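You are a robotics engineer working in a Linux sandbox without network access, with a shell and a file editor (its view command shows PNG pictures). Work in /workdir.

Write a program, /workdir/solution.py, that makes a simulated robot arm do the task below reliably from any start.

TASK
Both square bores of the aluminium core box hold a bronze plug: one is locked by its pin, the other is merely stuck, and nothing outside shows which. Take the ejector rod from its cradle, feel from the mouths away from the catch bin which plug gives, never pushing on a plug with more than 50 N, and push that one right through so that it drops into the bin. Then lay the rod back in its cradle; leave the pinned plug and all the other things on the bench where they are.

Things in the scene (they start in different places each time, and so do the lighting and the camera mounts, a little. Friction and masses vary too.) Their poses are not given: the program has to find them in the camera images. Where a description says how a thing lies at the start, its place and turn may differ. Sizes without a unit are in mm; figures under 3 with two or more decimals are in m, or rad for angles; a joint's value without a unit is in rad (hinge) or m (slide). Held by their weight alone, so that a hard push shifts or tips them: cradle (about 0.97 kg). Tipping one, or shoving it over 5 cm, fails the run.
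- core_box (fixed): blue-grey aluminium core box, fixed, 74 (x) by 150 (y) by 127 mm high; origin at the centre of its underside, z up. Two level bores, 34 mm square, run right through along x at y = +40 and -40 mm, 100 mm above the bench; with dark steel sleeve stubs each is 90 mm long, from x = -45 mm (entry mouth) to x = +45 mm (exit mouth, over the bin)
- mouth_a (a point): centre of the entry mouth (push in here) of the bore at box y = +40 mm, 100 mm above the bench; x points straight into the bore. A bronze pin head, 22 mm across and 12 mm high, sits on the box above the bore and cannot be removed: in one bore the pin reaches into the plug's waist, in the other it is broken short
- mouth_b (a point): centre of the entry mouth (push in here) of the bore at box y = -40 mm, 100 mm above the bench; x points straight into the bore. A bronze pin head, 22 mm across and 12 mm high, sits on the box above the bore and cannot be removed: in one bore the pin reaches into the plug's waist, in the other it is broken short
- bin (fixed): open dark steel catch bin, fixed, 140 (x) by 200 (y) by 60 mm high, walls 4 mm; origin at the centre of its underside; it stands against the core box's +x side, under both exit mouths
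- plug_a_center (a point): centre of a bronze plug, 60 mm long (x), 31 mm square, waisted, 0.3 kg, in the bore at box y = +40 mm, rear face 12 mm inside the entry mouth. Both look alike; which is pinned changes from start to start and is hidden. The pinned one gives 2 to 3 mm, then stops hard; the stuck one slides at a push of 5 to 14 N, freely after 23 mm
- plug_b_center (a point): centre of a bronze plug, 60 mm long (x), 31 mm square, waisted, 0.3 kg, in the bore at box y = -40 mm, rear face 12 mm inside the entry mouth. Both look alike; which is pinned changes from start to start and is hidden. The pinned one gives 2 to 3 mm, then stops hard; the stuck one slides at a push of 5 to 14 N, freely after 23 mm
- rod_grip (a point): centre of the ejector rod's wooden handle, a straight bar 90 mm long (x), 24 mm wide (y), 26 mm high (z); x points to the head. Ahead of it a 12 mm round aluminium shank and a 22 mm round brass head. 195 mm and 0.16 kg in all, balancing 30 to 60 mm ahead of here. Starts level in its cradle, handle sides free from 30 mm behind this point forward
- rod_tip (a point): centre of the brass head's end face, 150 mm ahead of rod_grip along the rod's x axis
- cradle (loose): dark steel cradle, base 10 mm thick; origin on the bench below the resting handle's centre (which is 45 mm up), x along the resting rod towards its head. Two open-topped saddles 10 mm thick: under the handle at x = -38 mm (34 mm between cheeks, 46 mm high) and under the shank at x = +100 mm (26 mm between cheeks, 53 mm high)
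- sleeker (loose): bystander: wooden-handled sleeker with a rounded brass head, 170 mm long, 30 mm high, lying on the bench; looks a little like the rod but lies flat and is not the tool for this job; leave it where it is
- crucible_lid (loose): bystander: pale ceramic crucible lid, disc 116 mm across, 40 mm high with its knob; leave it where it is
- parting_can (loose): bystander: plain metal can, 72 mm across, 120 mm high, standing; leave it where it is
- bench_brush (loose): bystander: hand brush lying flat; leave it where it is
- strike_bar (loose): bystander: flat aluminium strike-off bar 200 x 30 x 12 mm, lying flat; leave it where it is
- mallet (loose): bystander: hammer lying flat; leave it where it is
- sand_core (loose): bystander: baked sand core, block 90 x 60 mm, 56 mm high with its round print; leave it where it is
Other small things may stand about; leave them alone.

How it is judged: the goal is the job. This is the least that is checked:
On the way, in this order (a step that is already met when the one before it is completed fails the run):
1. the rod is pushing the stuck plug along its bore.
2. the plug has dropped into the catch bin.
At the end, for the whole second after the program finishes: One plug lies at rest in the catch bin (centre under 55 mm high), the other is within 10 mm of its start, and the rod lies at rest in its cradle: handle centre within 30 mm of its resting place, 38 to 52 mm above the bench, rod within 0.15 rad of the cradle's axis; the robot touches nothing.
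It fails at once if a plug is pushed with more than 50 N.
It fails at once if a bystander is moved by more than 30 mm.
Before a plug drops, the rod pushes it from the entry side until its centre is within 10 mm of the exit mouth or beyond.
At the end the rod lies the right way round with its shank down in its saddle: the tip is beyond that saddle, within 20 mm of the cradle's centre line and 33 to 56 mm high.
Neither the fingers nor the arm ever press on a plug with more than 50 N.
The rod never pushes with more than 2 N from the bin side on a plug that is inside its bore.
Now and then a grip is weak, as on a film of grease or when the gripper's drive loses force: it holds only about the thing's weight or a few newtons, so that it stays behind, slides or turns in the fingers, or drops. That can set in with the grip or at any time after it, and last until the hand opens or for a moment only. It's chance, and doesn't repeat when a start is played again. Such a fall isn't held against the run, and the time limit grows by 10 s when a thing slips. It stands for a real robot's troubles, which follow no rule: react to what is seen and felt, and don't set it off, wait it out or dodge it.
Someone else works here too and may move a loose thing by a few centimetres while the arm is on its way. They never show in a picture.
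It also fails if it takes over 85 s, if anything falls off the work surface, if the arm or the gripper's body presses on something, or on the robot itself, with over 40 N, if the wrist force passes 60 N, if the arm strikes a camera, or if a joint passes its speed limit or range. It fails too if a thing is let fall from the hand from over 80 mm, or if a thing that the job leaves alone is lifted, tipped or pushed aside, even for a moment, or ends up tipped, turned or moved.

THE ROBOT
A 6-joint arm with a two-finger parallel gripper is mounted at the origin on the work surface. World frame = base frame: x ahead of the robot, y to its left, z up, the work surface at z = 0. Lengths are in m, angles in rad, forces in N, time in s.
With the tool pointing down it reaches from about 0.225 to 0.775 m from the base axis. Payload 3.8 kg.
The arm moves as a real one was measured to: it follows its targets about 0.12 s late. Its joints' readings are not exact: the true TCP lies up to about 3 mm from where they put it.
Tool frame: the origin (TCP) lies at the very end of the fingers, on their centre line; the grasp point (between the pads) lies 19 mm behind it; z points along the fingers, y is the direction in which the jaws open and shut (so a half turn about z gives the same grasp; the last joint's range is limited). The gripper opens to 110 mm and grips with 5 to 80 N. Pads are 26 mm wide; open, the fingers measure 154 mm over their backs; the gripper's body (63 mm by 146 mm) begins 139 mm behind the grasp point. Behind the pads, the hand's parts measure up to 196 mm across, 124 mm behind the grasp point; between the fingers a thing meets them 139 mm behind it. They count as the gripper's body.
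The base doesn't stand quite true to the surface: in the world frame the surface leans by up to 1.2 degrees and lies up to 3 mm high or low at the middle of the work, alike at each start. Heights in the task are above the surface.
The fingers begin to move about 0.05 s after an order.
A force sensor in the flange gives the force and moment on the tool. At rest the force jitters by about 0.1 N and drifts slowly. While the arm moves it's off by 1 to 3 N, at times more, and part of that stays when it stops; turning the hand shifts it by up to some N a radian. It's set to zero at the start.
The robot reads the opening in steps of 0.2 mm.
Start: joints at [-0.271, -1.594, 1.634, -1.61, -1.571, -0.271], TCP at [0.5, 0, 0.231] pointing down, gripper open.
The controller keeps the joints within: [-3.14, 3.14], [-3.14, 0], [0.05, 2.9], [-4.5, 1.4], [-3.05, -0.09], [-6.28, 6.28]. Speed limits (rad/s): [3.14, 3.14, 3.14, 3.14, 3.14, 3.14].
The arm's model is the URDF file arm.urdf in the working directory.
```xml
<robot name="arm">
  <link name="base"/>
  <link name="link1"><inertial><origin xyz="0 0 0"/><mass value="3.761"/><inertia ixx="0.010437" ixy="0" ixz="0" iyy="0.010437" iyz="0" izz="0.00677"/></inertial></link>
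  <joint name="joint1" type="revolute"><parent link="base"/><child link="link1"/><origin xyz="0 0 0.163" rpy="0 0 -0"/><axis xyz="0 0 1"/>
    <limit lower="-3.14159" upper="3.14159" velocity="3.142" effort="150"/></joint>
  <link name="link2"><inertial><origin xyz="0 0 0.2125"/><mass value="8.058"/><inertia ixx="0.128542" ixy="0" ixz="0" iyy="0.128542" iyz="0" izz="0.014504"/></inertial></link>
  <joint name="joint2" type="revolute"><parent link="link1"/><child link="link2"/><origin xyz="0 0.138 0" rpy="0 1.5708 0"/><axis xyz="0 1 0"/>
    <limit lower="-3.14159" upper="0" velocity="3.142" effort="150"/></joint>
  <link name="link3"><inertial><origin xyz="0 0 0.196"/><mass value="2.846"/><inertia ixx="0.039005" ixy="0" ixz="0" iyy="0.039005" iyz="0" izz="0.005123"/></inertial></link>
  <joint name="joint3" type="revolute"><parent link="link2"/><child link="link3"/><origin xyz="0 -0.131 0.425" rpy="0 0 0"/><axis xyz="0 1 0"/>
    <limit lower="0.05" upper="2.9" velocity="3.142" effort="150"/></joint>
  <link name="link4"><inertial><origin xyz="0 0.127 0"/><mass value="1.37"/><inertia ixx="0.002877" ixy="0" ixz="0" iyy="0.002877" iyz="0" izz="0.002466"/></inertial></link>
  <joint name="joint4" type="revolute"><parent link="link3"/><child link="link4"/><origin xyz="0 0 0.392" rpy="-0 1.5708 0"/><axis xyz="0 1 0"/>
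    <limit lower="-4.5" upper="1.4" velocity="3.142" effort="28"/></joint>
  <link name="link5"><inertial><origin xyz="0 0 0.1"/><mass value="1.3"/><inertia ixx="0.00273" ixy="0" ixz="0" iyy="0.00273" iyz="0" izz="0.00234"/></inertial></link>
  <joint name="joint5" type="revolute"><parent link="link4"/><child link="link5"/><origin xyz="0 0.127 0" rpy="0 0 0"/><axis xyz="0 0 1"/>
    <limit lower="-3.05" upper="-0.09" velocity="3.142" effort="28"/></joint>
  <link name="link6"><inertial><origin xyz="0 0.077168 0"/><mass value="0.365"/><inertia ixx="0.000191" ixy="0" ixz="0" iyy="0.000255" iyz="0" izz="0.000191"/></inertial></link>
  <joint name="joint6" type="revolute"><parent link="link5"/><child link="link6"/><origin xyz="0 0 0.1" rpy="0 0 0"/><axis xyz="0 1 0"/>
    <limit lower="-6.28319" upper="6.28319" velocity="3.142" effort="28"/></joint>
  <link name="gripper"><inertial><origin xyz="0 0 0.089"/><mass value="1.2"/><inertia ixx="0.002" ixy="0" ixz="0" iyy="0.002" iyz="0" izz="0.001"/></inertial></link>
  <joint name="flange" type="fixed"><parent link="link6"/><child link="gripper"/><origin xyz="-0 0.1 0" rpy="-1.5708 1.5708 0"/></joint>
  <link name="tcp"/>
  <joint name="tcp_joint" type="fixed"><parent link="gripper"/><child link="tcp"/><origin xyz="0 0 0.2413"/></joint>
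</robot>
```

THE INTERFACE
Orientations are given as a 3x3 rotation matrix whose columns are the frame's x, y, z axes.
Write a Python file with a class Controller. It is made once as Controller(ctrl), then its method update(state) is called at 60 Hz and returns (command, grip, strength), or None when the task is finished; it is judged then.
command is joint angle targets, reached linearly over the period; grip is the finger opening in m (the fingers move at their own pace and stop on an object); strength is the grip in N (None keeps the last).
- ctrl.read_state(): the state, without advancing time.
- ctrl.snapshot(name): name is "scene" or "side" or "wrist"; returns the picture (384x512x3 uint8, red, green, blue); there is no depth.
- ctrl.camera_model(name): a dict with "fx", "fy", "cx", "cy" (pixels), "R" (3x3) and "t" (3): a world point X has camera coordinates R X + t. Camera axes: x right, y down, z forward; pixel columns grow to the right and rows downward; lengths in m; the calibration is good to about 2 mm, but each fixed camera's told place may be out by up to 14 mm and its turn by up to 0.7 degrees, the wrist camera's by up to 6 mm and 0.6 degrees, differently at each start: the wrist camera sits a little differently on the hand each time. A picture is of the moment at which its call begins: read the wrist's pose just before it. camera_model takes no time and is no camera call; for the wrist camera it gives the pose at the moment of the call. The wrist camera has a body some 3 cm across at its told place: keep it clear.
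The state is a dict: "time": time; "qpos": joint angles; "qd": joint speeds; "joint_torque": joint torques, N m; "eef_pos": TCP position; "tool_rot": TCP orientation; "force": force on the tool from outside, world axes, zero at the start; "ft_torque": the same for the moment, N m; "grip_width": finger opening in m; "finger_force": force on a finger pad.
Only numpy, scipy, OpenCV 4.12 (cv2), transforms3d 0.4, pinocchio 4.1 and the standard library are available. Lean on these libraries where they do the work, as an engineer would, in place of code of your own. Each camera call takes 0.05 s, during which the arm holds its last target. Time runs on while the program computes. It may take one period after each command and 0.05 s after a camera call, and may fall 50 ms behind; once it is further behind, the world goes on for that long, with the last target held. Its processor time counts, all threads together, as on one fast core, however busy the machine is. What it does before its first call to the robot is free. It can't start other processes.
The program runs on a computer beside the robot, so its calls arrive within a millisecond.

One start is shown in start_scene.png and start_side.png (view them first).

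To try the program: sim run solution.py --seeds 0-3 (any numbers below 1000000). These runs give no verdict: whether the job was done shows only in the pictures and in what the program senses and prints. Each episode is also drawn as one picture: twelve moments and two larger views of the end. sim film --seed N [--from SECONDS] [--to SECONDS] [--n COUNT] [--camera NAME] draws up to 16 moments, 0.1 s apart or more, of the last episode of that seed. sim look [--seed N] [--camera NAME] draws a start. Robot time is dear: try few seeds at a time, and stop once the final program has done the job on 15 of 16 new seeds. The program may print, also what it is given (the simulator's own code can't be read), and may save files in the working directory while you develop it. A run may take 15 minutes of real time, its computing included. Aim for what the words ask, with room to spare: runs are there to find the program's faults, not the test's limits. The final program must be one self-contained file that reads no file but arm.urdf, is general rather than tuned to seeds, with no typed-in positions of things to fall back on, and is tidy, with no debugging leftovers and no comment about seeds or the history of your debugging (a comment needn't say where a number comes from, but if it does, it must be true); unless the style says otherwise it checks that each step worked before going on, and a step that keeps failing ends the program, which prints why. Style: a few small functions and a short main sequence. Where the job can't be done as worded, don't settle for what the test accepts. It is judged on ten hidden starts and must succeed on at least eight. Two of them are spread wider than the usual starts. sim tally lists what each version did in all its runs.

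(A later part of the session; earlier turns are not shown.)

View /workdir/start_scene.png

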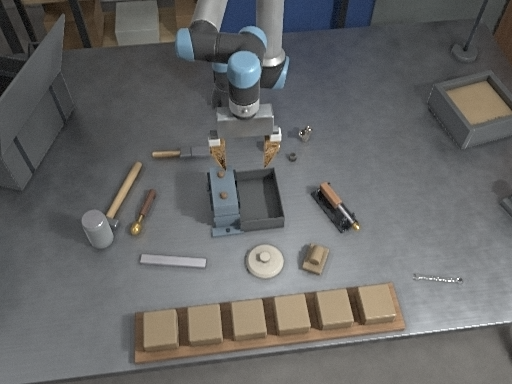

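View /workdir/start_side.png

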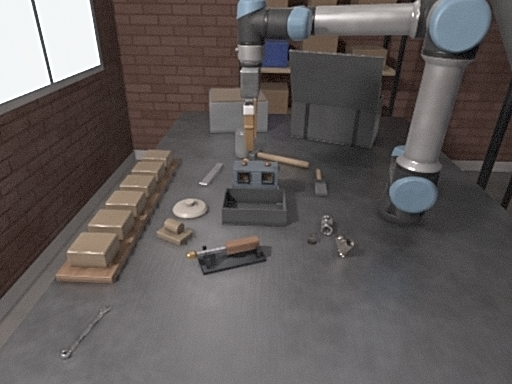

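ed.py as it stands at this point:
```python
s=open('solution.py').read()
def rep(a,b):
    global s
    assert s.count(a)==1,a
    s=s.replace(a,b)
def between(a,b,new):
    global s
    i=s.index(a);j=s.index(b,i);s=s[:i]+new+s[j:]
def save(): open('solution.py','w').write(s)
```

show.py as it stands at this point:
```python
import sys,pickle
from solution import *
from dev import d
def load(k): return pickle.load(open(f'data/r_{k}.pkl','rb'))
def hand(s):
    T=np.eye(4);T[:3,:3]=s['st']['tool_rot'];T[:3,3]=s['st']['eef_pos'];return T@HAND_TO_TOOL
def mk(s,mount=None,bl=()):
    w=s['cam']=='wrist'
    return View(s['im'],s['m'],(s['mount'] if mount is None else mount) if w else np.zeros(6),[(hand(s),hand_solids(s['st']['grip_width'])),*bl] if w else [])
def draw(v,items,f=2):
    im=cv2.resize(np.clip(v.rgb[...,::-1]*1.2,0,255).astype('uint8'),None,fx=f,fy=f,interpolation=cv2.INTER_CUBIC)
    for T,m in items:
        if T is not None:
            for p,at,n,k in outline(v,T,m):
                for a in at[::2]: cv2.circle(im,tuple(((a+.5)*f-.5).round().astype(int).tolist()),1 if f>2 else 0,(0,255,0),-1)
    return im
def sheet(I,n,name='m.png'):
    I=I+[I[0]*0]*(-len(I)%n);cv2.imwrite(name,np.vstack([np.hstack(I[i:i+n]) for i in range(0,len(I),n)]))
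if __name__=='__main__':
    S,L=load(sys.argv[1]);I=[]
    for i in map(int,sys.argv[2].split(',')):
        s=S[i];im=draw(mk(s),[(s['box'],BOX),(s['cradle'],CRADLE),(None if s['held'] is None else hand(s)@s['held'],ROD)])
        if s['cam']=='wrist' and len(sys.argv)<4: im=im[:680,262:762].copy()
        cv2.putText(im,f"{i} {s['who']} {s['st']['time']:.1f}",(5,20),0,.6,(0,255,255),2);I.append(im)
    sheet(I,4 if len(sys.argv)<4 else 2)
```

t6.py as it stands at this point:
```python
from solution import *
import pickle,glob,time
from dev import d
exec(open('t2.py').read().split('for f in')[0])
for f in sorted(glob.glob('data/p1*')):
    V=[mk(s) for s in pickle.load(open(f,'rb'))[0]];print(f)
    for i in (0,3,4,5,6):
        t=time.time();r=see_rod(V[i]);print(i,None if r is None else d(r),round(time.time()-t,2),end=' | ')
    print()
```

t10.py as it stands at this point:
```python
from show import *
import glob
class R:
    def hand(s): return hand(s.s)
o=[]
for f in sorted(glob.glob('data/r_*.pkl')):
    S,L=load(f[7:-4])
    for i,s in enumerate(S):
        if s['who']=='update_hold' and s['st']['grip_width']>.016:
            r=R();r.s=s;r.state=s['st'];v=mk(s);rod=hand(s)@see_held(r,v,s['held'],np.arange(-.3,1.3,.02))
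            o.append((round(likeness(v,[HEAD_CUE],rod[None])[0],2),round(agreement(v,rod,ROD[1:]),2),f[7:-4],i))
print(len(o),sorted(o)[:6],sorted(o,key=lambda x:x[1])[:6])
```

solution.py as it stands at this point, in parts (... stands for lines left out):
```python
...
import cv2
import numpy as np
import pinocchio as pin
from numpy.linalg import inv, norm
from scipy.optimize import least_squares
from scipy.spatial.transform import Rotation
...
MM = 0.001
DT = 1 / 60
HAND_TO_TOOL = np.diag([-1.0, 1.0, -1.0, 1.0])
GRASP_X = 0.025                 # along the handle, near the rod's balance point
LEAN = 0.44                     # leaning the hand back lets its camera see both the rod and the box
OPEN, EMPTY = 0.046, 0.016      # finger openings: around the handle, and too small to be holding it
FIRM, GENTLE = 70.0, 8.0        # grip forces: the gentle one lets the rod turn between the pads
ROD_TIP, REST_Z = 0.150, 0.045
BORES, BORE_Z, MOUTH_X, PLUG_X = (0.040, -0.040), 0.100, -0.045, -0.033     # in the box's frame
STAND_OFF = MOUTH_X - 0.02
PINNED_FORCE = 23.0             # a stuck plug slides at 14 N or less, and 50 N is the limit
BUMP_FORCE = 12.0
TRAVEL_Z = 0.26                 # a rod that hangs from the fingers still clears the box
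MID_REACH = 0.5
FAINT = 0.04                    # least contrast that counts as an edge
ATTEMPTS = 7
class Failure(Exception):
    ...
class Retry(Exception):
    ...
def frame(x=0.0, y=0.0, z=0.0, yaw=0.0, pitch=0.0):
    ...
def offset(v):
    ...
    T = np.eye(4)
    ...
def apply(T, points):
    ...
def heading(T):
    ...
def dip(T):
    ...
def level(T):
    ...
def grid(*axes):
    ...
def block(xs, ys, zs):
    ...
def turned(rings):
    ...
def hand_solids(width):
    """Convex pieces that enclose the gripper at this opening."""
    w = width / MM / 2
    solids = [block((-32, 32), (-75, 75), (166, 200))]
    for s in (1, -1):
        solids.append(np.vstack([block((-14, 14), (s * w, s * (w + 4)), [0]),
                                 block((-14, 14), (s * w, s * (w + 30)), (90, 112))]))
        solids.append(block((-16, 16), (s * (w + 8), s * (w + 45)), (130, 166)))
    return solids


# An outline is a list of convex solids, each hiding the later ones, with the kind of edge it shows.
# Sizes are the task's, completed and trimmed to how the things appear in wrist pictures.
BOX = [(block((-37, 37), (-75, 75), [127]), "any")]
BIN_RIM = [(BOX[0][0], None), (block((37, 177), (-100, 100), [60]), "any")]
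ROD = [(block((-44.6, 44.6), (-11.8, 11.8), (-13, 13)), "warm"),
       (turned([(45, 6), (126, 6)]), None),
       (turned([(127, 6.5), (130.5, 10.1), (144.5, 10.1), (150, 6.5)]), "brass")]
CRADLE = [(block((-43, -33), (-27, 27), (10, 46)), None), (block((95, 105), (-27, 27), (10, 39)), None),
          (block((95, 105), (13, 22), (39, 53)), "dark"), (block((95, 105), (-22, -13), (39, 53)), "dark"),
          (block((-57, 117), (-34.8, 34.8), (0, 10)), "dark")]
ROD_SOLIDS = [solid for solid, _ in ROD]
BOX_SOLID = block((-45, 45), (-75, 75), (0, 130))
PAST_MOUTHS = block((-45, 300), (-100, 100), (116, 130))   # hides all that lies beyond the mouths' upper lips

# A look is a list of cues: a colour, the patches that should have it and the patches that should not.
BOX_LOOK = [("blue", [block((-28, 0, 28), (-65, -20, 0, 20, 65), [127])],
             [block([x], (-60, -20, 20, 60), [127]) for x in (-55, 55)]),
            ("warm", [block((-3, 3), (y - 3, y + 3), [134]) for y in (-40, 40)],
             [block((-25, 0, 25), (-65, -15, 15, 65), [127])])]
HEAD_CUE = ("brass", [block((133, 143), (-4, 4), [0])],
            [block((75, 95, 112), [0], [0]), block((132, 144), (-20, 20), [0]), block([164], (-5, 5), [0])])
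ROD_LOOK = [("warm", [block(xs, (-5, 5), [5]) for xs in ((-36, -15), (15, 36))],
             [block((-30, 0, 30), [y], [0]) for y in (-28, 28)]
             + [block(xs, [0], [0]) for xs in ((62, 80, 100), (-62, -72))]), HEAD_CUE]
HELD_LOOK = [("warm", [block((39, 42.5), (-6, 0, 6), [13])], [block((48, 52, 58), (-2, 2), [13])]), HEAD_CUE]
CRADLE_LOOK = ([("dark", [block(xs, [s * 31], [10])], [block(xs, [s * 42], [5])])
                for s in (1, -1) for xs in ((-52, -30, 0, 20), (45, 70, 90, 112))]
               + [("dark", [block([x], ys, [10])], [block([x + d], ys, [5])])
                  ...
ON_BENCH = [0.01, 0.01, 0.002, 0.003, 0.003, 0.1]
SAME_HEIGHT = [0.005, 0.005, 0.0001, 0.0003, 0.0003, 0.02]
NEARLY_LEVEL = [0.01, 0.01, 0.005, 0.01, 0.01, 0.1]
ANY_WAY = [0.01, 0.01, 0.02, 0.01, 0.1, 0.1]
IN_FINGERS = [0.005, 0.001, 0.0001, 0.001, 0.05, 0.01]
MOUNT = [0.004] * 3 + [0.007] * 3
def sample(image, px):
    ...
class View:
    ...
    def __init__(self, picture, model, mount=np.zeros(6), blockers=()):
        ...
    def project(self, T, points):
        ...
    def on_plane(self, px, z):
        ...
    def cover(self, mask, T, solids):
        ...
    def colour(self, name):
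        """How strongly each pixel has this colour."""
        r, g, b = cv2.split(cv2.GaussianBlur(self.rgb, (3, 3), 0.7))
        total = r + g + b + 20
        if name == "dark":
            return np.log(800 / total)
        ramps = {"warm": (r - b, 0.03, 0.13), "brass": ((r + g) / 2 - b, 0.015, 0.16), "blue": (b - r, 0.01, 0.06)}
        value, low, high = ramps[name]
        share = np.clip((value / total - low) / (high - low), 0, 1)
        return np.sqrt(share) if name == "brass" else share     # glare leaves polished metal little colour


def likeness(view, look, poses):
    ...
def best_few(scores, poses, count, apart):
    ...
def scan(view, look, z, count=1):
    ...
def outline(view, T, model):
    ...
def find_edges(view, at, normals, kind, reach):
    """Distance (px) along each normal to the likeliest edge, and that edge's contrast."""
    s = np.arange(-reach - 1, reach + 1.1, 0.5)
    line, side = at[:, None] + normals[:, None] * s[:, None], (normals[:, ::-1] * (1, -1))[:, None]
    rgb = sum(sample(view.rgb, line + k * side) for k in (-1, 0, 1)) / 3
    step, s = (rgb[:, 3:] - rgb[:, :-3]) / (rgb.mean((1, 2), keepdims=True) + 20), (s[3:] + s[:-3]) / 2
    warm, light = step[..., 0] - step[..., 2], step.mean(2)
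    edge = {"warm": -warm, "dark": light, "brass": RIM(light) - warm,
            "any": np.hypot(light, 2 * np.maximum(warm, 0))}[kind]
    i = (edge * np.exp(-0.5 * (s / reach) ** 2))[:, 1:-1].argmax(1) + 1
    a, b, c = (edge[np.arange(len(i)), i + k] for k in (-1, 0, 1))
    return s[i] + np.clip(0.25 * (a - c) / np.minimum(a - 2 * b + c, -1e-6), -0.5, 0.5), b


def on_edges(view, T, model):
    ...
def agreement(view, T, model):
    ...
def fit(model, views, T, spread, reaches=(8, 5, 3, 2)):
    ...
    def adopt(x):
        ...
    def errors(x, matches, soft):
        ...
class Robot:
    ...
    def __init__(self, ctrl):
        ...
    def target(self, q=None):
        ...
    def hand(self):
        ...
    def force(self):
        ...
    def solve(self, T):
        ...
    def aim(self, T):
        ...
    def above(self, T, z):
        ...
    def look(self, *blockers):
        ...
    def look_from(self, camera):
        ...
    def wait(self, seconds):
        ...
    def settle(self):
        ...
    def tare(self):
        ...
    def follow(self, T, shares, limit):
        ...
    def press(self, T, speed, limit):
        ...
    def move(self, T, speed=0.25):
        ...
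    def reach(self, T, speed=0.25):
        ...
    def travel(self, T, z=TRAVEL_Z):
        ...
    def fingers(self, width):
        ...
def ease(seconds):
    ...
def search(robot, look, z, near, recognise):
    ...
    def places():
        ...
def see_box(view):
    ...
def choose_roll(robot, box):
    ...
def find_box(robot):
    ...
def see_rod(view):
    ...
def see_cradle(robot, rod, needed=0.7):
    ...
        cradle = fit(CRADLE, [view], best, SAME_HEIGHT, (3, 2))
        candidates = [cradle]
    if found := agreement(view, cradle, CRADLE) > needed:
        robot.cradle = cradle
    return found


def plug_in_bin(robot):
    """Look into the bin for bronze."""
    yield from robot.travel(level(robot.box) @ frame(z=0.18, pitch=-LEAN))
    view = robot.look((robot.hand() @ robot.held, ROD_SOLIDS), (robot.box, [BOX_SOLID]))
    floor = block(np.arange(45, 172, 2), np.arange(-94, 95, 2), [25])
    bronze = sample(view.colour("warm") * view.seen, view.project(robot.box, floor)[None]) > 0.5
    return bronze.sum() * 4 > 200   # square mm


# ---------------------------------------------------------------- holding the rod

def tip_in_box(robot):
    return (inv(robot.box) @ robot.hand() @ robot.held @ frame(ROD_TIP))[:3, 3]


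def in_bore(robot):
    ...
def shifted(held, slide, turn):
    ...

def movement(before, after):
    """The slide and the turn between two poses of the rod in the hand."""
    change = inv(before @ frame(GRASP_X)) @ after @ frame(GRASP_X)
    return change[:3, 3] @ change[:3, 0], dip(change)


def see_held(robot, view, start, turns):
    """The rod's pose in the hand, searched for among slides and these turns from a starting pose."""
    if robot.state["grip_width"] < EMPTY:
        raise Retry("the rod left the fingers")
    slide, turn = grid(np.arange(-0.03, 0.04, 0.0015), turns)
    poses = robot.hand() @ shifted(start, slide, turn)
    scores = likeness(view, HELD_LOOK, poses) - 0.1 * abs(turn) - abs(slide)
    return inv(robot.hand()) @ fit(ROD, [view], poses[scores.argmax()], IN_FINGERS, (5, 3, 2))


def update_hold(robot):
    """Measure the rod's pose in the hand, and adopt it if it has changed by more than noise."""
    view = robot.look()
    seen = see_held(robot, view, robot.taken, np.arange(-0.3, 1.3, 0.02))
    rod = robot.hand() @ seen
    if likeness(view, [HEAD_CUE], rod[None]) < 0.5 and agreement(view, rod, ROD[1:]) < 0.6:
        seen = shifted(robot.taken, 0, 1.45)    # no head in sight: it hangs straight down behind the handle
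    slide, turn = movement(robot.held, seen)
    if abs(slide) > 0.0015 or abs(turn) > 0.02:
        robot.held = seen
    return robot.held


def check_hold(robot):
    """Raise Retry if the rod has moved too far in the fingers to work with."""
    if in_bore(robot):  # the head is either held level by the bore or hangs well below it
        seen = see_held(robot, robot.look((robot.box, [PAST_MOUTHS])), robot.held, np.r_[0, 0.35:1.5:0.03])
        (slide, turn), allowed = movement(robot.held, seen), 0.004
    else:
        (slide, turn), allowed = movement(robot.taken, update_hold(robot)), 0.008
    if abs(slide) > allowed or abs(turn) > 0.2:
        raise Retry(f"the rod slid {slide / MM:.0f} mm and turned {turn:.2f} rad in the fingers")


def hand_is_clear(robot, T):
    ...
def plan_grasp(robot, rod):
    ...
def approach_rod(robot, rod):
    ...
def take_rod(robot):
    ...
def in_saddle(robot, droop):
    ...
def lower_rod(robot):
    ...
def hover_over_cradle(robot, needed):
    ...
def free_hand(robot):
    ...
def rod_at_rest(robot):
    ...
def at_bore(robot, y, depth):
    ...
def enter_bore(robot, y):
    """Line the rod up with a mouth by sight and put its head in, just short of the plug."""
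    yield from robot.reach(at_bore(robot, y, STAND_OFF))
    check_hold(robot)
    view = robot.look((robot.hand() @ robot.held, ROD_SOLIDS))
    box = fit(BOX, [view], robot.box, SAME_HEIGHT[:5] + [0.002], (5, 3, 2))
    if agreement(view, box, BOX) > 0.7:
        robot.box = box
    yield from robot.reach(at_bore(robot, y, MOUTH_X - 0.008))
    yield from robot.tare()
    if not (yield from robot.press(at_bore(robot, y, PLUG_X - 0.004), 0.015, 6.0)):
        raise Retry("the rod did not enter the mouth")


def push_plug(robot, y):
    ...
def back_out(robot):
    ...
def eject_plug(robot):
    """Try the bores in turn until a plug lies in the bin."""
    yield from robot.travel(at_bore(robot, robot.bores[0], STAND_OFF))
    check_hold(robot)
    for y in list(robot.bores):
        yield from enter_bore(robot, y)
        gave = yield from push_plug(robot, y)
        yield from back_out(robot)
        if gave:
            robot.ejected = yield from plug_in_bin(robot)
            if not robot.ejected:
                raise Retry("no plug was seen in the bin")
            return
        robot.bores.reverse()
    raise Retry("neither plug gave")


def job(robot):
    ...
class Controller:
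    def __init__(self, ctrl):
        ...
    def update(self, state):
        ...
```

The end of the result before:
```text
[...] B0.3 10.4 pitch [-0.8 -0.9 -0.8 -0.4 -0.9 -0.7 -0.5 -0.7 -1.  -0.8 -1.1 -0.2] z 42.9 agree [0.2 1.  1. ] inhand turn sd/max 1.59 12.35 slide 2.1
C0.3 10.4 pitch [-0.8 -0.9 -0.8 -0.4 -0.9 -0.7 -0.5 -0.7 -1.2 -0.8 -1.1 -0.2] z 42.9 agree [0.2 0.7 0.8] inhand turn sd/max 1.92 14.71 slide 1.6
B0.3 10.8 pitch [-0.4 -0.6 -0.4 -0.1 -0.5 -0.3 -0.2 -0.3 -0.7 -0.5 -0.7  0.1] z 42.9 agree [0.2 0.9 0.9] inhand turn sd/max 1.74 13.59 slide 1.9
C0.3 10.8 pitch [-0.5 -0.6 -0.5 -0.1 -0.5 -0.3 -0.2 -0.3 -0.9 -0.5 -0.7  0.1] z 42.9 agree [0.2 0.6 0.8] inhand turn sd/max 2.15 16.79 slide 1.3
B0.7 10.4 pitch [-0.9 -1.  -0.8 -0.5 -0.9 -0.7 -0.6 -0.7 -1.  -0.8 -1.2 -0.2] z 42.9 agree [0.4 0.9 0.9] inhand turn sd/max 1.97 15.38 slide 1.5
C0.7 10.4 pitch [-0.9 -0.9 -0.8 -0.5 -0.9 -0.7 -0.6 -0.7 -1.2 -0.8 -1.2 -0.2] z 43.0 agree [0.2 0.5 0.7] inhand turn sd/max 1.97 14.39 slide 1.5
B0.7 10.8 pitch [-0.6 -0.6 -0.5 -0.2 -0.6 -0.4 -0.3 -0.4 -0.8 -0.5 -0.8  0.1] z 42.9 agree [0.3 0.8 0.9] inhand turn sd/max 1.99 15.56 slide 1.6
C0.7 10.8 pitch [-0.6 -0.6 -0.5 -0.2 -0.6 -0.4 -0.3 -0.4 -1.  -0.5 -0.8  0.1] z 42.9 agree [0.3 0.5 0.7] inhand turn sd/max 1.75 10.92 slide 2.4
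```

```bash
cd /workdir; python - <<'E'
from ed import *
rep("RIM(light) - warm","0.3 * np.maximum(light, 0) - warm")
rep("[(127, 6.5), (130.5, 10.1), (144.5, 10.1), (150, 6.5)]","[(126.5, 7.2), (130.5, 10.8), (144.5, 10.8), (150, 7.2)]")
save()
E
cat > t10.py <<'E'
from show import *
import glob
class R:
    def hand(s): return hand(s.s)
o=[];I=[]
for f in sorted(glob.glob('data/r_*.pkl')):
    S,L=load(f[7:-4])
    for i,s in enumerate(S):
        if s['who']=='update_hold' and s['st']['grip_width']>.016:
            r=R();r.s=s;r.state=s['st'];v=mk(s);h=see_held(r,v,s['held'],np.arange(-.3,1.3,.02));rod=hand(s)@h;m=movement(s['held'],h)
            x=(round(likeness(v,[HEAD_CUE],rod[None])[0],2),round(agreement(v,rod,ROD[1:]),2),f[7:-4],i,np.round(m,3));o.append(x)
            if x[0]<.5 or x[1]<.7 or abs(m[1])>.04:
                print(x);im=draw(v,[(rod,ROD)])[:680,312:712].copy();cv2.putText(im,f"{f[7:-4]} {i}",(5,20),0,.6,(0,255,255),2);I.append(im)
print(len(o));sheet(I[:10],5)
E
OMP_NUM_THREADS=1 python t10.py | sed 's/np.float64//g'
```

View /workdir/m.png

```text
((0.39), (1.0), '24513', 13, array([-0.   , -0.015]))
((0.15), 0.0, '24513', 14, array([0.039, 0.98 ]))
((0.15), 0.0, '24513', 15, array([0.039, 0.92 ]))
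((0.15), 0.0, '24513', 16, array([0.039, 0.9  ]))
((0.15), 0.0, '24513', 18, array([0.03, 1.08]))
((1.06), (1.0), '41171', 29, array([-0.   ,  0.053]))
((0.89), (0.47), '41171', 53, array([ 0.001, -0.279]))
((0.29), (1.0), '4948', 14, array([ 0.001, -0.002]))
((0.63), (0.42), '53503', 32, array([ 0.002, -0.179]))
((0.67), (0.33), '53503', 52, array([ 0.002, -0.186]))
((0.36), (1.0), '63836', 12, array([ 0.  , -0.01]))
((0.41), (1.0), '63836', 13, array([ 0.   , -0.001]))
((0.15), 0.0, '63836', 14, array([0.039, 0.88 ]))
((0.15), 0.0, '63836', 15, array([0.036, 0.86 ]))
((0.15), 0.0, '63836', 16, array([0.038, 0.84 ]))
((0.15), 0.0, '63836', 18, array([0.031, 0.94 ]))
((0.5), (0.88), '63836', 25, array([-0.006,  0.128]))
((0.35), (1.0), '63836', 31, array([ 0.001, -0.014]))
((0.36), (1.0), '63836', 44, array([ 0.001, -0.007]))
((1.04), (1.0), '64045', 12, array([0.002, 0.074]))
((1.06), (0.75), '64045', 14, array([0.001, 0.074]))
((1.03), (1.0), '64045', 18, array([0.002, 0.055]))
((0.64), (1.0), '64045', 26, array([0.001, 0.058]))
((1.01), (1.0), '64045', 29, array([0.002, 0.066]))
((1.05), (0.85), '64045', 40, array([0.001, 0.044]))
((1.01), (1.0), '64045', 42, array([0.001, 0.048]))
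((1.03), (1.0), '64045', 51, array([0.003, 0.088]))
((1.04), (0.98), '64045', 57, array([0.002, 0.06 ]))
((1.0), (1.0), '64045', 61, array([0.001, 0.044]))
((1.03), (1.0), '64045', 70, array([0.003, 0.22 ]))
((1.04), (1.0), '64045', 76, array([0.001, 0.057]))
((0.37), (1.0), '83455', 13, array([ 0.001, -0.012]))
((0.58), (0.18), '83455', 15, array([ 0.002, -0.26 ]))
((0.38), (1.0), '83455', 25, array([0.   , 0.003]))
157
```

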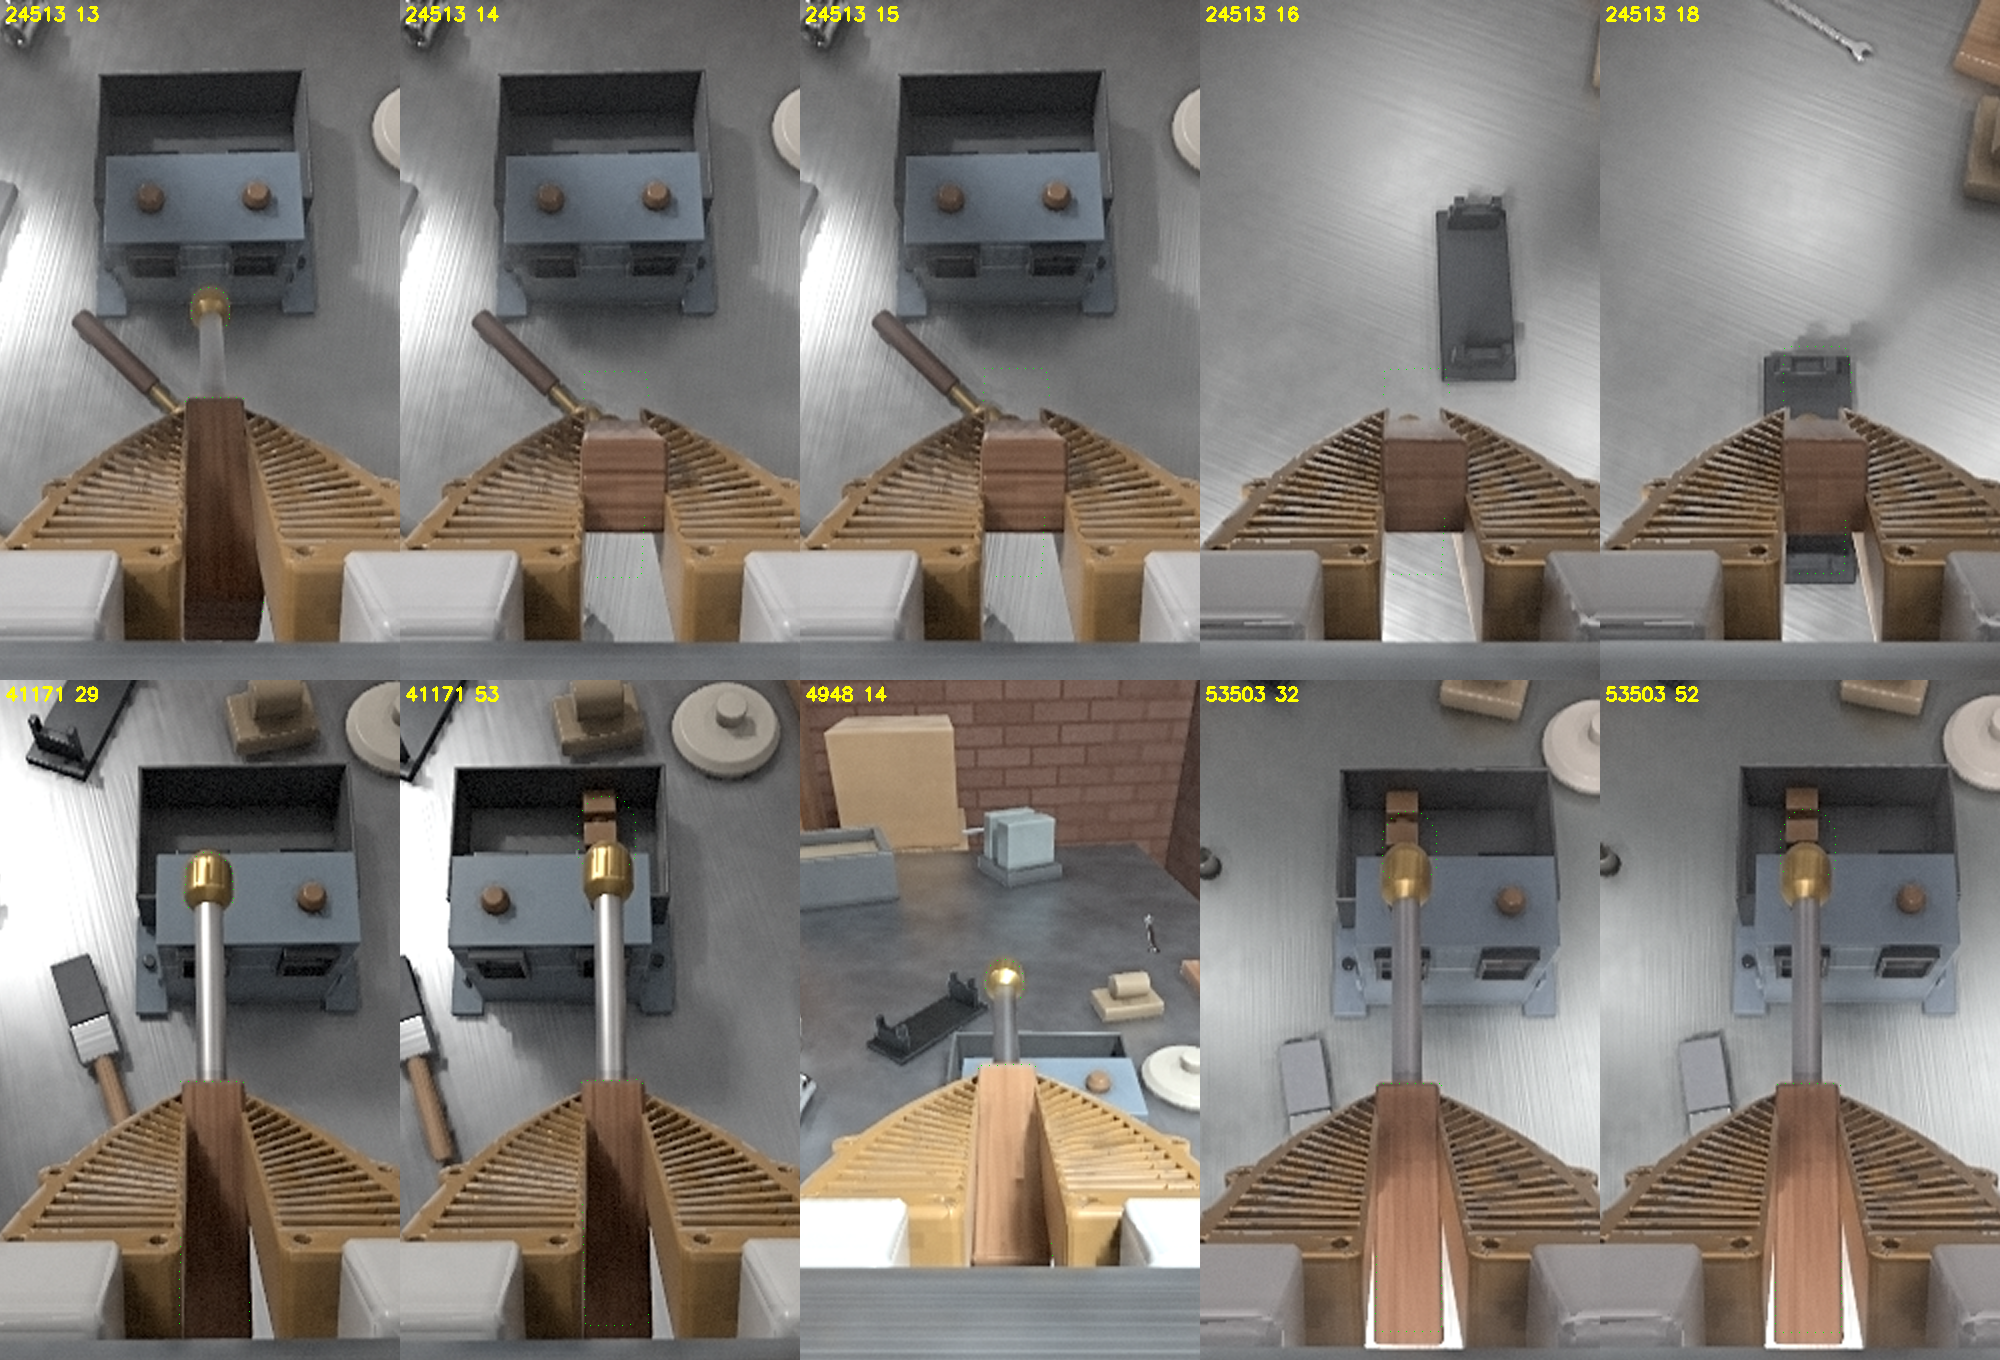

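```bash
cd /workdir; python - <<'E'
from ed import *
between("def see_held(","def update_hold(",'''def see_held(robot, view, turns):
    """The rod's pose in the hand: slid, and perhaps turned by one of these angles if the edges say so."""
    if robot.state["grip_width"] < EMPTY:
        raise Retry("the rod left the fingers")
    found = []
    for angles in ([0], turns):
        slide, turn = grid(np.arange(-0.03, 0.04, 0.0015), angles)
        poses = robot.hand() @ shifted(robot.held, slide, turn)
        scores = likeness(view, HELD_LOOK, poses) - 0.1 * abs(turn) - abs(slide)
        found.append(fit(ROD, [view], poses[scores.argmax()], IN_FINGERS, (5, 3, 2)))
    same, other = (agreement(view, rod, ROD[1:]) for rod in found)
    return inv(robot.hand()) @ found[int(other > max(same + 0.1, 0.6))]


''')
rep("    seen = see_held(robot, view, robot.taken, np.arange(-0.3, 1.3, 0.02))","    seen = see_held(robot, view, np.arange(-0.3, 1.3, 0.02) - movement(robot.taken, robot.held)[1])")
rep("[PAST_MOUTHS])), robot.held, np.r_[0, 0.35:1.5:0.03])","[PAST_MOUTHS])), np.arange(0.35, 1.3, 0.03))")
between("def plug_in_bin(","# ---------------------------------------------------------------- holding",'''def plug_in_bin(robot):
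    """Whether bronze shows in the bin from where the hand is."""
    view = robot.look((robot.hand() @ robot.held, ROD_SOLIDS), (robot.box, [BOX_SOLID]))
    floor = block(np.arange(45, 172, 2), np.arange(-94, 95, 2), [25])
    bronze = sample(view.colour("bronze") * view.seen, view.project(robot.box, floor)[None]) > 0.5
    return bronze.sum() * 4 > 200   # square mm


''')
rep('''ramps = {"warm": (r - b, 0.03, 0.13), "brass": ((r + g) / 2 - b, 0.015, 0.16), "blue": (b - r, 0.01, 0.06)}''',
'''ramps = {"warm": (r - b, 0.03, 0.13), "bronze": (r - b, 0.01, 0.05),
                 "brass": ((r + g) / 2 - b, 0.015, 0.16), "blue": (b - r, 0.01, 0.06)}''')
between("        gave = yield from push_plug","        robot.bores.reverse()",'''        gave = yield from push_plug(robot, y)
        robot.ejected = gave and plug_in_bin(robot)
        yield from back_out(robot)
        if gave and not robot.ejected:      # the box hides part of the bin, so look from above too
            yield from robot.travel(level(robot.box) @ frame(z=0.18, pitch=-LEAN))
            if not plug_in_bin(robot):
                raise Retry("no plug was seen in the bin")
        if gave:
            robot.ejected = True
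            return
''')
save()
E
sed -i "s/r.state=s\['st'\];v=mk(s);h=see_held(r,v,s\['held'\],np.arange(-.3,1.3,.02))/r.state=s['st'];r.held=s['held'];v=mk(s);h=see_held(r,v,np.arange(-.3,1.3,.02))/; s/^for f in sorted(glob.glob('data\/r_\*.pkl')):/for f in [f for f in sorted(glob.glob('data\/r_*.pkl')) if '64045' not in f]:/" t10.py;  OMP_NUM_THREADS=1 python t10.py | sed 's/np.float64//g'
cat > t16.py <<'E'
from show import *
import glob
class R:
    def hand(s): return hand(s.s)
o=[]
for f in sorted(glob.glob('data/r_*.pkl')):
    if '64045' in f: continue
    S,L=load(f[7:-4])
    for i,s in enumerate(S):
        if s['who']=='check_hold':
            r=R();r.s=s;r.state=s['st'];r.held=s['held'];m=movement(r.held,see_held(r,mk(s,bl=[(s['box'],[PAST_MOUTHS])]),np.arange(.35,1.3,.03)));o.append(m)
            if abs(m[0])>.002 or abs(m[1])>.08:print(f,i,np.round(m,3))
print(len(o))
E
OMP_NUM_THREADS=1 python t16.py; sed -i 's/^def mk/def mk/' t6.py; OMP_NUM_THREADS=1 python t6.py | cut -c1-230
```

```text
((0.36), (1.0), '24513', 13, array([-0.002, -0.009]))
((0.1), 0.0, '24513', 14, array([ 0.039, -0.036]))
((0.1), 0.0, '24513', 15, array([ 0.   , -0.006]))
((0.1), 0.0, '24513', 16, array([ 0.   , -0.016]))
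((0.1), 0.0, '24513', 18, array([ 0.   , -0.026]))
((1.06), (1.0), '41171', 29, array([-0.   ,  0.053]))
((0.42), (0.97), '41171', 53, array([-0.   ,  0.011]))
((0.26), (1.0), '4948', 14, array([-0.001,  0.003]))
((0.48), (1.0), '4948', 17, array([-0.001, -0.002]))
((0.4), (1.0), '53503', 32, array([-0.   ,  0.009]))
((0.39), (0.97), '53503', 52, array([0.   , 0.013]))
((0.36), (1.0), '63836', 12, array([ 0., -0.]))
((0.38), (1.0), '63836', 13, array([-0.001,  0.004]))
((0.1), 0.0, '63836', 14, array([-0.001,  0.021]))
((0.1), 0.0, '63836', 15, array([-0.007, -0.037]))
((0.1), 0.0, '63836', 16, array([-0.007, -0.037]))
((0.1), (0.62), '63836', 18, array([-0.01 , -0.045]))
((0.5), (0.88), '63836', 25, array([-0.006,  0.128]))
((0.35), (1.0), '63836', 31, array([ 0.   , -0.001]))
((0.36), (1.0), '63836', 44, array([0.   , 0.005]))
((0.38), (1.0), '83455', 13, array([0.   , 0.005]))
((0.46), (1.0), '83455', 15, array([0.   , 0.017]))
((0.38), (1.0), '83455', 25, array([0.   , 0.003]))
134
data/r_41171.pkl 15 [-0.003 -0.   ]
data/r_41171.pkl 16 [-0.008 -0.006]
data/r_41171.pkl 38 [-0.002  0.314]
data/r_59699.pkl 23 [-0.003  0.288]
104
data/p1_1799218049.pkl
0 None 1.74 | 3 None 0.71 | 4 None 0.8 | 5 [429.  356.9  37.9  30.2  -4.2   0.4] 0.14 | 6 [429.7 354.7  39.5  30.2  -5.6   1.1] 0.16 | 
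data/p1_51953503.pkl
0 None 0.56 | 3 None 0.5 | 4 None 0.61 | 5 None 0.71 | 6 None 0.65 | 
data/p1_62655734.pkl
0 [515.9 283.7  45.5  29.6  -2.1   0.3] 0.38 | 3 None 0.7 | 4 None 0.83 | 5 [521.4 279.   51.   30.5   0.1  -0. ] 0.17 | 6 [523.7 278.1  47.1  30.6  -1.2  -0.5] 0.13 | 
data/p1_64018516.pkl
0 [417.6 289.8  26.   30.   -4.7   0.3] 0.4 | 3 None 0.92 | 4 None 0.77 | 5 [421.8 270.7  38.   33.   -2.9   0.5] 0.17 | 6 [425.  269.7  41.3  33.3   0.5   0. ] 0.16 | 
data/p1_64994325.pkl
0 None 0.91 | 3 None 0.86 | 4 None 1.0 | 5 None 0.73 | 6 None 0.45 | 
data/p1_68304768.pkl
0 None 1.11 | 3 None 0.8 | 4 None 0.85 | 5 [392.9 274.6  37.4  60.4  -2.2   0.3] 0.19 | 6 [394.5 273.   40.4  60.8  -0.7   0.3] 0.16 |
```

```bash
cd /workdir; python - <<'E'
from ed import *
rep('''    same, other = (agreement(view, rod, ROD[1:]) for rod in found)
    return inv(robot.hand()) @ found[int(other > max(same + 0.1, 0.6))]''','''    same, other = (head_evidence(view, rod) for rod in found)
    return inv(robot.hand()) @ found[int(other > max(same + 0.1, 0.6))]''')
rep("def see_held(",'''def head_evidence(view, rod):
    """How well the edges fit the head of a rod at this pose; zero if there is no brass there."""
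    return agreement(view, rod, ROD[1:]) * (likeness(view, [HEAD_CUE], rod[None])[0] > 0.2)


def see_held(''')
rep('''    rod = robot.hand() @ seen
    if likeness(view, [HEAD_CUE], rod[None]) < 0.5 and agreement(view, rod, ROD[1:]) < 0.6:
''','''    if head_evidence(view, robot.hand() @ seen) < 0.5:
''')
save()
E
OMP_NUM_THREADS=1 python t16.py; python show.py 41171 38,39; cp m.png m2.png; python show.py 59699 23
```

```text
data/r_41171.pkl 15 [-0.003 -0.   ]
data/r_41171.pkl 16 [-0.008 -0.006]
104
```

```bash
cd /workdir; python - <<'E'
from ed import *
between("HEAD_CUE =","ROD_LOOK =",'''HEAD, SHANK = block((133, 143), (-4, 4), [0]), block((75, 95, 108), [0], [0])
HEAD_CUE = ("brass", [HEAD], [SHANK, block((132, 144), (-20, 20), [0]), block([164], (-5, 5), [0])])
''')
rep("(likeness(view, [HEAD_CUE], rod[None])[0] > 0.2)",'(likeness(view, [("brass", [HEAD], [SHANK])], rod[None])[0] > 0.3)')
save()
E
sed -i 's/likeness(v,\[HEAD_CUE\],rod/likeness(v,[("brass",[HEAD],[SHANK])],rod/; s/x\[0\]<.5 or/x[0]<.6 or/' t10.py; OMP_NUM_THREADS=1 python t10.py | sed 's/np.float64//g';OMP_NUM_THREADS=1 python t16.py; awk 'length>120' solution.py; sim run dev.py --seeds 2000,2003 | grep -v drawn
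```

```text
((0.11), 0.0, '24513', 14, array([ 0.039, -0.036]))
((0.1), 0.0, '24513', 15, array([ 0.   , -0.006]))
((0.1), 0.0, '24513', 16, array([ 0.   , -0.016]))
((0.1), 0.0, '24513', 18, array([ 0.   , -0.026]))
((1.06), (1.0), '41171', 29, array([-0.   ,  0.053]))
((0.1), 0.0, '63836', 14, array([-0.001,  0.021]))
((0.1), 0.0, '63836', 15, array([-0.007, -0.037]))
((0.11), 0.0, '63836', 16, array([-0.007, -0.037]))
((0.1), (0.62), '63836', 18, array([-0.01 , -0.045]))
((1.09), (0.88), '63836', 25, array([-0.006,  0.128]))
134
data/r_41171.pkl 15 [-0.003 -0.   ]
data/r_41171.pkl 16 [-0.008 -0.006]
104
seed 2000: ran (35.88 s, 2.33 s of it while the program computed)
  peaks (forces smoothed over 0.04 s; joint_speed as a share of its limit): {'wrist_N': 5.58, 'joint_speed': 0.73}
  printed:
    done: a plug is in the bin and the rod is in its cradle
    r_83455 mount [-2.1  1.2 -3.   2.9  3.  -4.4] box [546.7 -42.3   0.6  90.9  -0.4  -0.4] roll [0. 0. 0. 0. 0. 0.] weak []
seed 2003: ran (43.15 s, 3.23 s of it while the program computed)
  peaks (forces smoothed over 0.04 s; joint_speed as a share of its limit): {'wrist_N': 23.7, 'joint_speed': 0.73}
  printed:
    done: a plug is in the bin and the rod is in its cradle
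    r_28062 mount [ -2.2   2.7   3.6   1.1  -4.2 -12.7] box [506.3  57.8  -0.1 104.6  -0.2  -0.5] roll [0. 0. 0. 0. 0. 0.] weak []
2 run
```

```bash
cd /workdir; md5sum solution.py; sim run solution.py --seeds 3000-3007 | grep -v -e drawn -e printed
```

```text
b5d5e2eaf753b468357fecd178790510  solution.py
seed 3000: ran (43.64 s, 4.12 s of it while the program computed)
  peaks (forces smoothed over 0.04 s; joint_speed as a share of its limit): {'wrist_N': 22.73, 'joint_speed': 0.72}
    done: a plug is in the bin and the rod is in its cradle
seed 3001: ran (39.64 s, 4.34 s of it while the program computed)
  peaks (forces smoothed over 0.04 s; joint_speed as a share of its limit): {'wrist_N': 3.77, 'joint_speed': 0.73}
    done: a plug is in the bin and the rod is in its cradle
seed 3002: ran (44.46 s, 4.89 s of it while the program computed)
  peaks (forces smoothed over 0.04 s; joint_speed as a share of its limit): {'wrist_N': 22.48, 'joint_speed': 0.73}
    done: a plug is in the bin and the rod is in its cradle
seed 3003: ran (42.83 s, 4.39 s of it while the program computed)
  peaks (forces smoothed over 0.04 s; joint_speed as a share of its limit): {'wrist_N': 23.38, 'joint_speed': 0.72}
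    done: a plug is in the bin and the rod is in its cradle
seed 3004: ran (41.88 s, 3.2 s of it while the program computed)
  peaks (forces smoothed over 0.04 s; joint_speed as a share of its limit): {'wrist_N': 23.12, 'joint_speed': 0.73}
    done: a plug is in the bin and the rod is in its cradle
seed 3005: ran (42.49 s, 3.46 s of it while the program computed)
  peaks (forces smoothed over 0.04 s; joint_speed as a share of its limit): {'wrist_N': 23.33, 'joint_speed': 0.73}
    done: a plug is in the bin and the rod is in its cradle
seed 3006: ran (36.74 s, 2.81 s of it while the program computed)
  peaks (forces smoothed over 0.04 s; joint_speed as a share of its limit): {'wrist_N': 4.01, 'joint_speed': 0.73}
    done: a plug is in the bin and the rod is in its cradle
seed 3007: ran (35.84 s, 2.62 s of it while the program computed)
  peaks (forces smoothed over 0.04 s; joint_speed as a share of its limit): {'wrist_N': 5.86, 'joint_speed': 0.73}
    done: a plug is in the bin and the rod is in its cradle
8 run
```

```bash
cd /workdir; sim run solution.py --seeds 3008-3015 | grep -v -e drawn -e printed; python - <<'E'
import cv2,glob,numpy as np
I=[]
for s in range(3000,3016):
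    im=cv2.imread(glob.glob(f'pics/film_*_{s}.png')[0]);a=np.hstack([cv2.resize(im[0:225,0:300][50:190,30:260],None,fx=1.1,fy=1.1),cv2.resize(im[450:675,900:1200][50:190,30:260],None,fx=1.1,fy=1.1)])
    b=cv2.resize(im[675:,:],(a.shape[1],190));x=np.vstack([a,b]);cv2.putText(x,str(s),(5,18),0,.6,(0,255,255),2);I.append(x)
cv2.imwrite('m.png',np.vstack([np.hstack(I[i:i+4]) for i in range(0,16,4)]))
E
```

View /workdir/m.png

```text
seed 3008: ran (36.78 s, 2.69 s of it while the program computed)
  peaks (forces smoothed over 0.04 s; joint_speed as a share of its limit): {'wrist_N': 3.64, 'joint_speed': 0.73}
    done: a plug is in the bin and the rod is in its cradle
seed 3009: ran (62.39 s, 4.56 s of it while the program computed)
  peaks (forces smoothed over 0.04 s; joint_speed as a share of its limit): {'wrist_N': 14.72, 'joint_speed': 0.73}
    trying again: the rod slid -8 mm and turned -0.01 rad in the fingers
    done: a plug is in the bin and the rod is in its cradle
seed 3010: ran (39.83 s, 3.86 s of it while the program computed)
  peaks (forces smoothed over 0.04 s; joint_speed as a share of its limit): {'wrist_N': 6.25, 'joint_speed': 0.73}
    done: a plug is in the bin and the rod is in its cradle
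seed 3011: ran (38.69 s, 4.24 s of it while the program computed)
  peaks (forces smoothed over 0.04 s; joint_speed as a share of its limit): {'wrist_N': 4.51, 'joint_speed': 0.73}
    done: a plug is in the bin and the rod is in its cradle
seed 3012: ran (41.66 s, 2.86 s of it while the program computed)
  peaks (forces smoothed over 0.04 s; joint_speed as a share of its limit): {'wrist_N': 23.02, 'joint_speed': 0.73}
    done: a plug is in the bin and the rod is in its cradle
seed 3013: ran (37.48 s, 3.15 s of it while the program computed)
  peaks (forces smoothed over 0.04 s; joint_speed as a share of its limit): {'wrist_N': 4.44, 'joint_speed': 0.72}
    done: a plug is in the bin and the rod is in its cradle
seed 3014: ran (42.17 s, 2.28 s of it while the program computed)
  peaks (forces smoothed over 0.04 s; joint_speed as a share of its limit): {'wrist_N': 23.03, 'joint_speed': 0.73}
    done: a plug is in the bin and the rod is in its cradle
seed 3015: ran (40.78 s, 2.57 s of it while the program computed)
  peaks (forces smoothed over 0.04 s; joint_speed as a share of its limit): {'wrist_N': 23.34, 'joint_speed': 0.73}
    done: a plug is in the bin and the rod is in its cradle
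8 run
```

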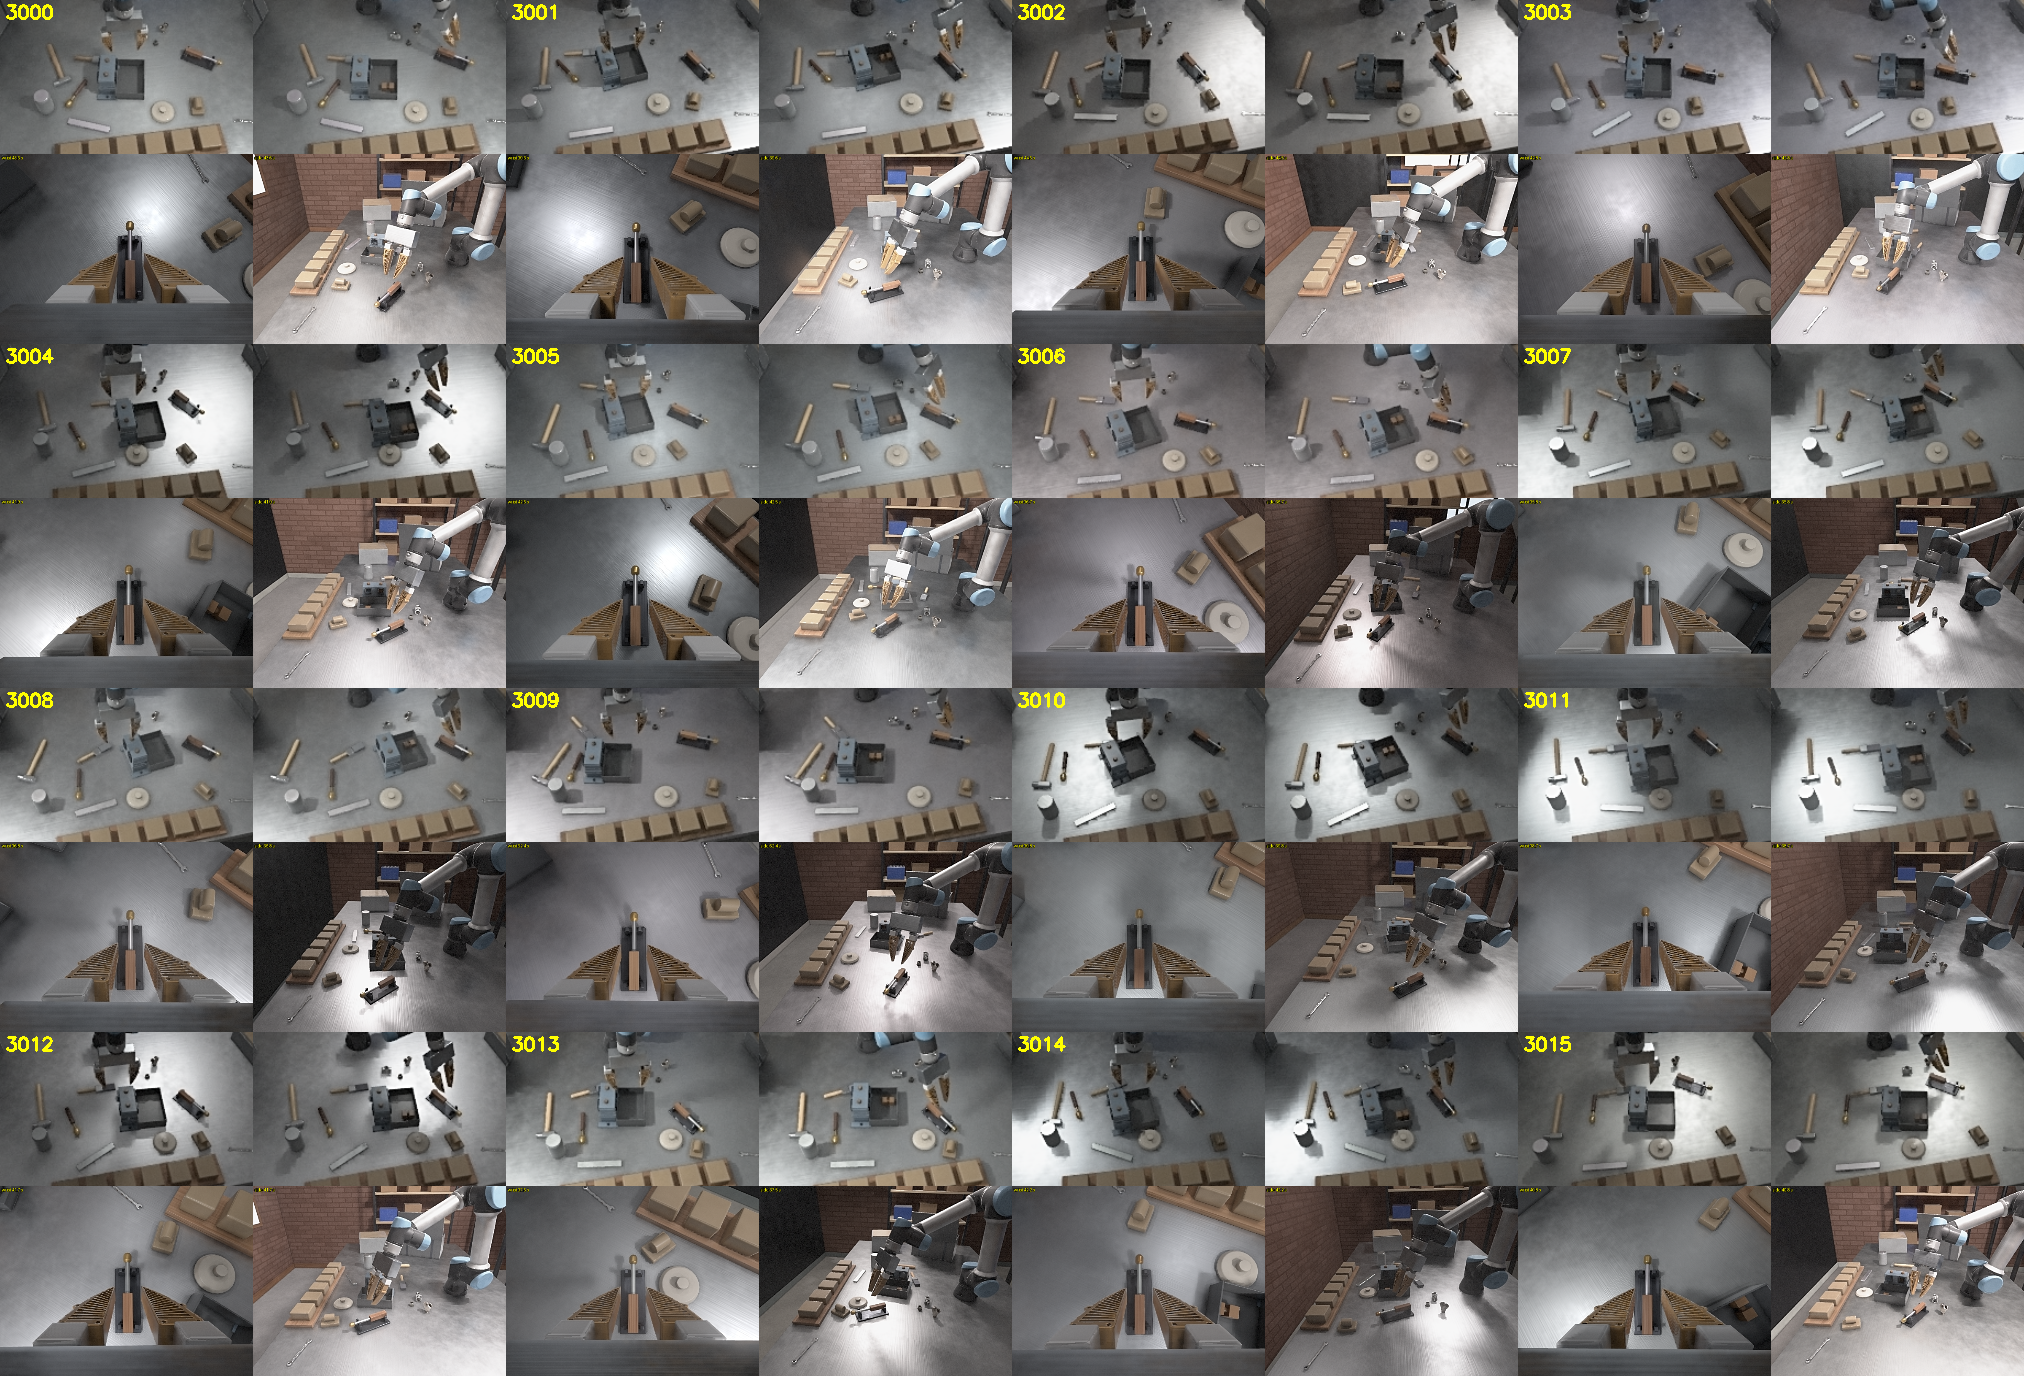

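```bash
cd /workdir; sim tally | tail -8; mkdir -p dev && mv data dev.py ed.py ft.py show.py inj.py touch.py vis.py p0* p1.py t[0-9]*.py i_*.py m.png m2.png dev/; rm -rf __pycache__; md5sum solution.py; wc -l solution.py; grep -n -iE 'seed|debug|open\(|import' solution.py; ls
```

```text
version 15, i_hang2.py: 7 runs, on seeds 103,107; peak wrist force 68 N, highest fall 70 mm, largest shift of a thing to be left alone 0 mm
version 16, i_lean.py: 2 runs, on seeds 104,106; peak wrist force 7 N, highest fall 5 mm, largest shift of a thing to be left alone 0 mm
version 17, i_roll.py: 2 runs, on seeds 101,106; peak wrist force 23 N, highest fall 40 mm, largest shift of a thing to be left alone 0 mm
version 18, solution.py: 8 runs, on seeds 2000-2007; peak wrist force 24 N, highest fall 40 mm, largest shift of a thing to be left alone 0 mm
version 19, i_short.py: 1 runs, on seeds 2000; peak wrist force 4 N, highest fall 30 mm, largest shift of a thing to be left alone 0 mm
version 20, i_short.py: 1 runs, on seeds 2003; peak wrist force 2 N, highest fall 0 mm, largest shift of a thing to be left alone 0 mm
version 21, dev.py: 2 runs, on seeds 2000,2003; peak wrist force 24 N, highest fall 41 mm, largest shift of a thing to be left alone 0 mm
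version 22, solution.py as it stands: 16 runs, on seeds 3000-3015; peak wrist force 23 N, highest fall 40 mm, largest shift of a thing to be left alone 0 mm
b5d5e2eaf753b468357fecd178790510  solution.py
805 solution.py
7:import cv2
8:import numpy as np
9:import pinocchio as pin
10:from numpy.linalg import inv, norm
11:from scipy.optimize import least_squares
12:from scipy.spatial.transform import Rotation
arm.urdf
dev
pics
solution.py
start_scene.png
start_side.png
```

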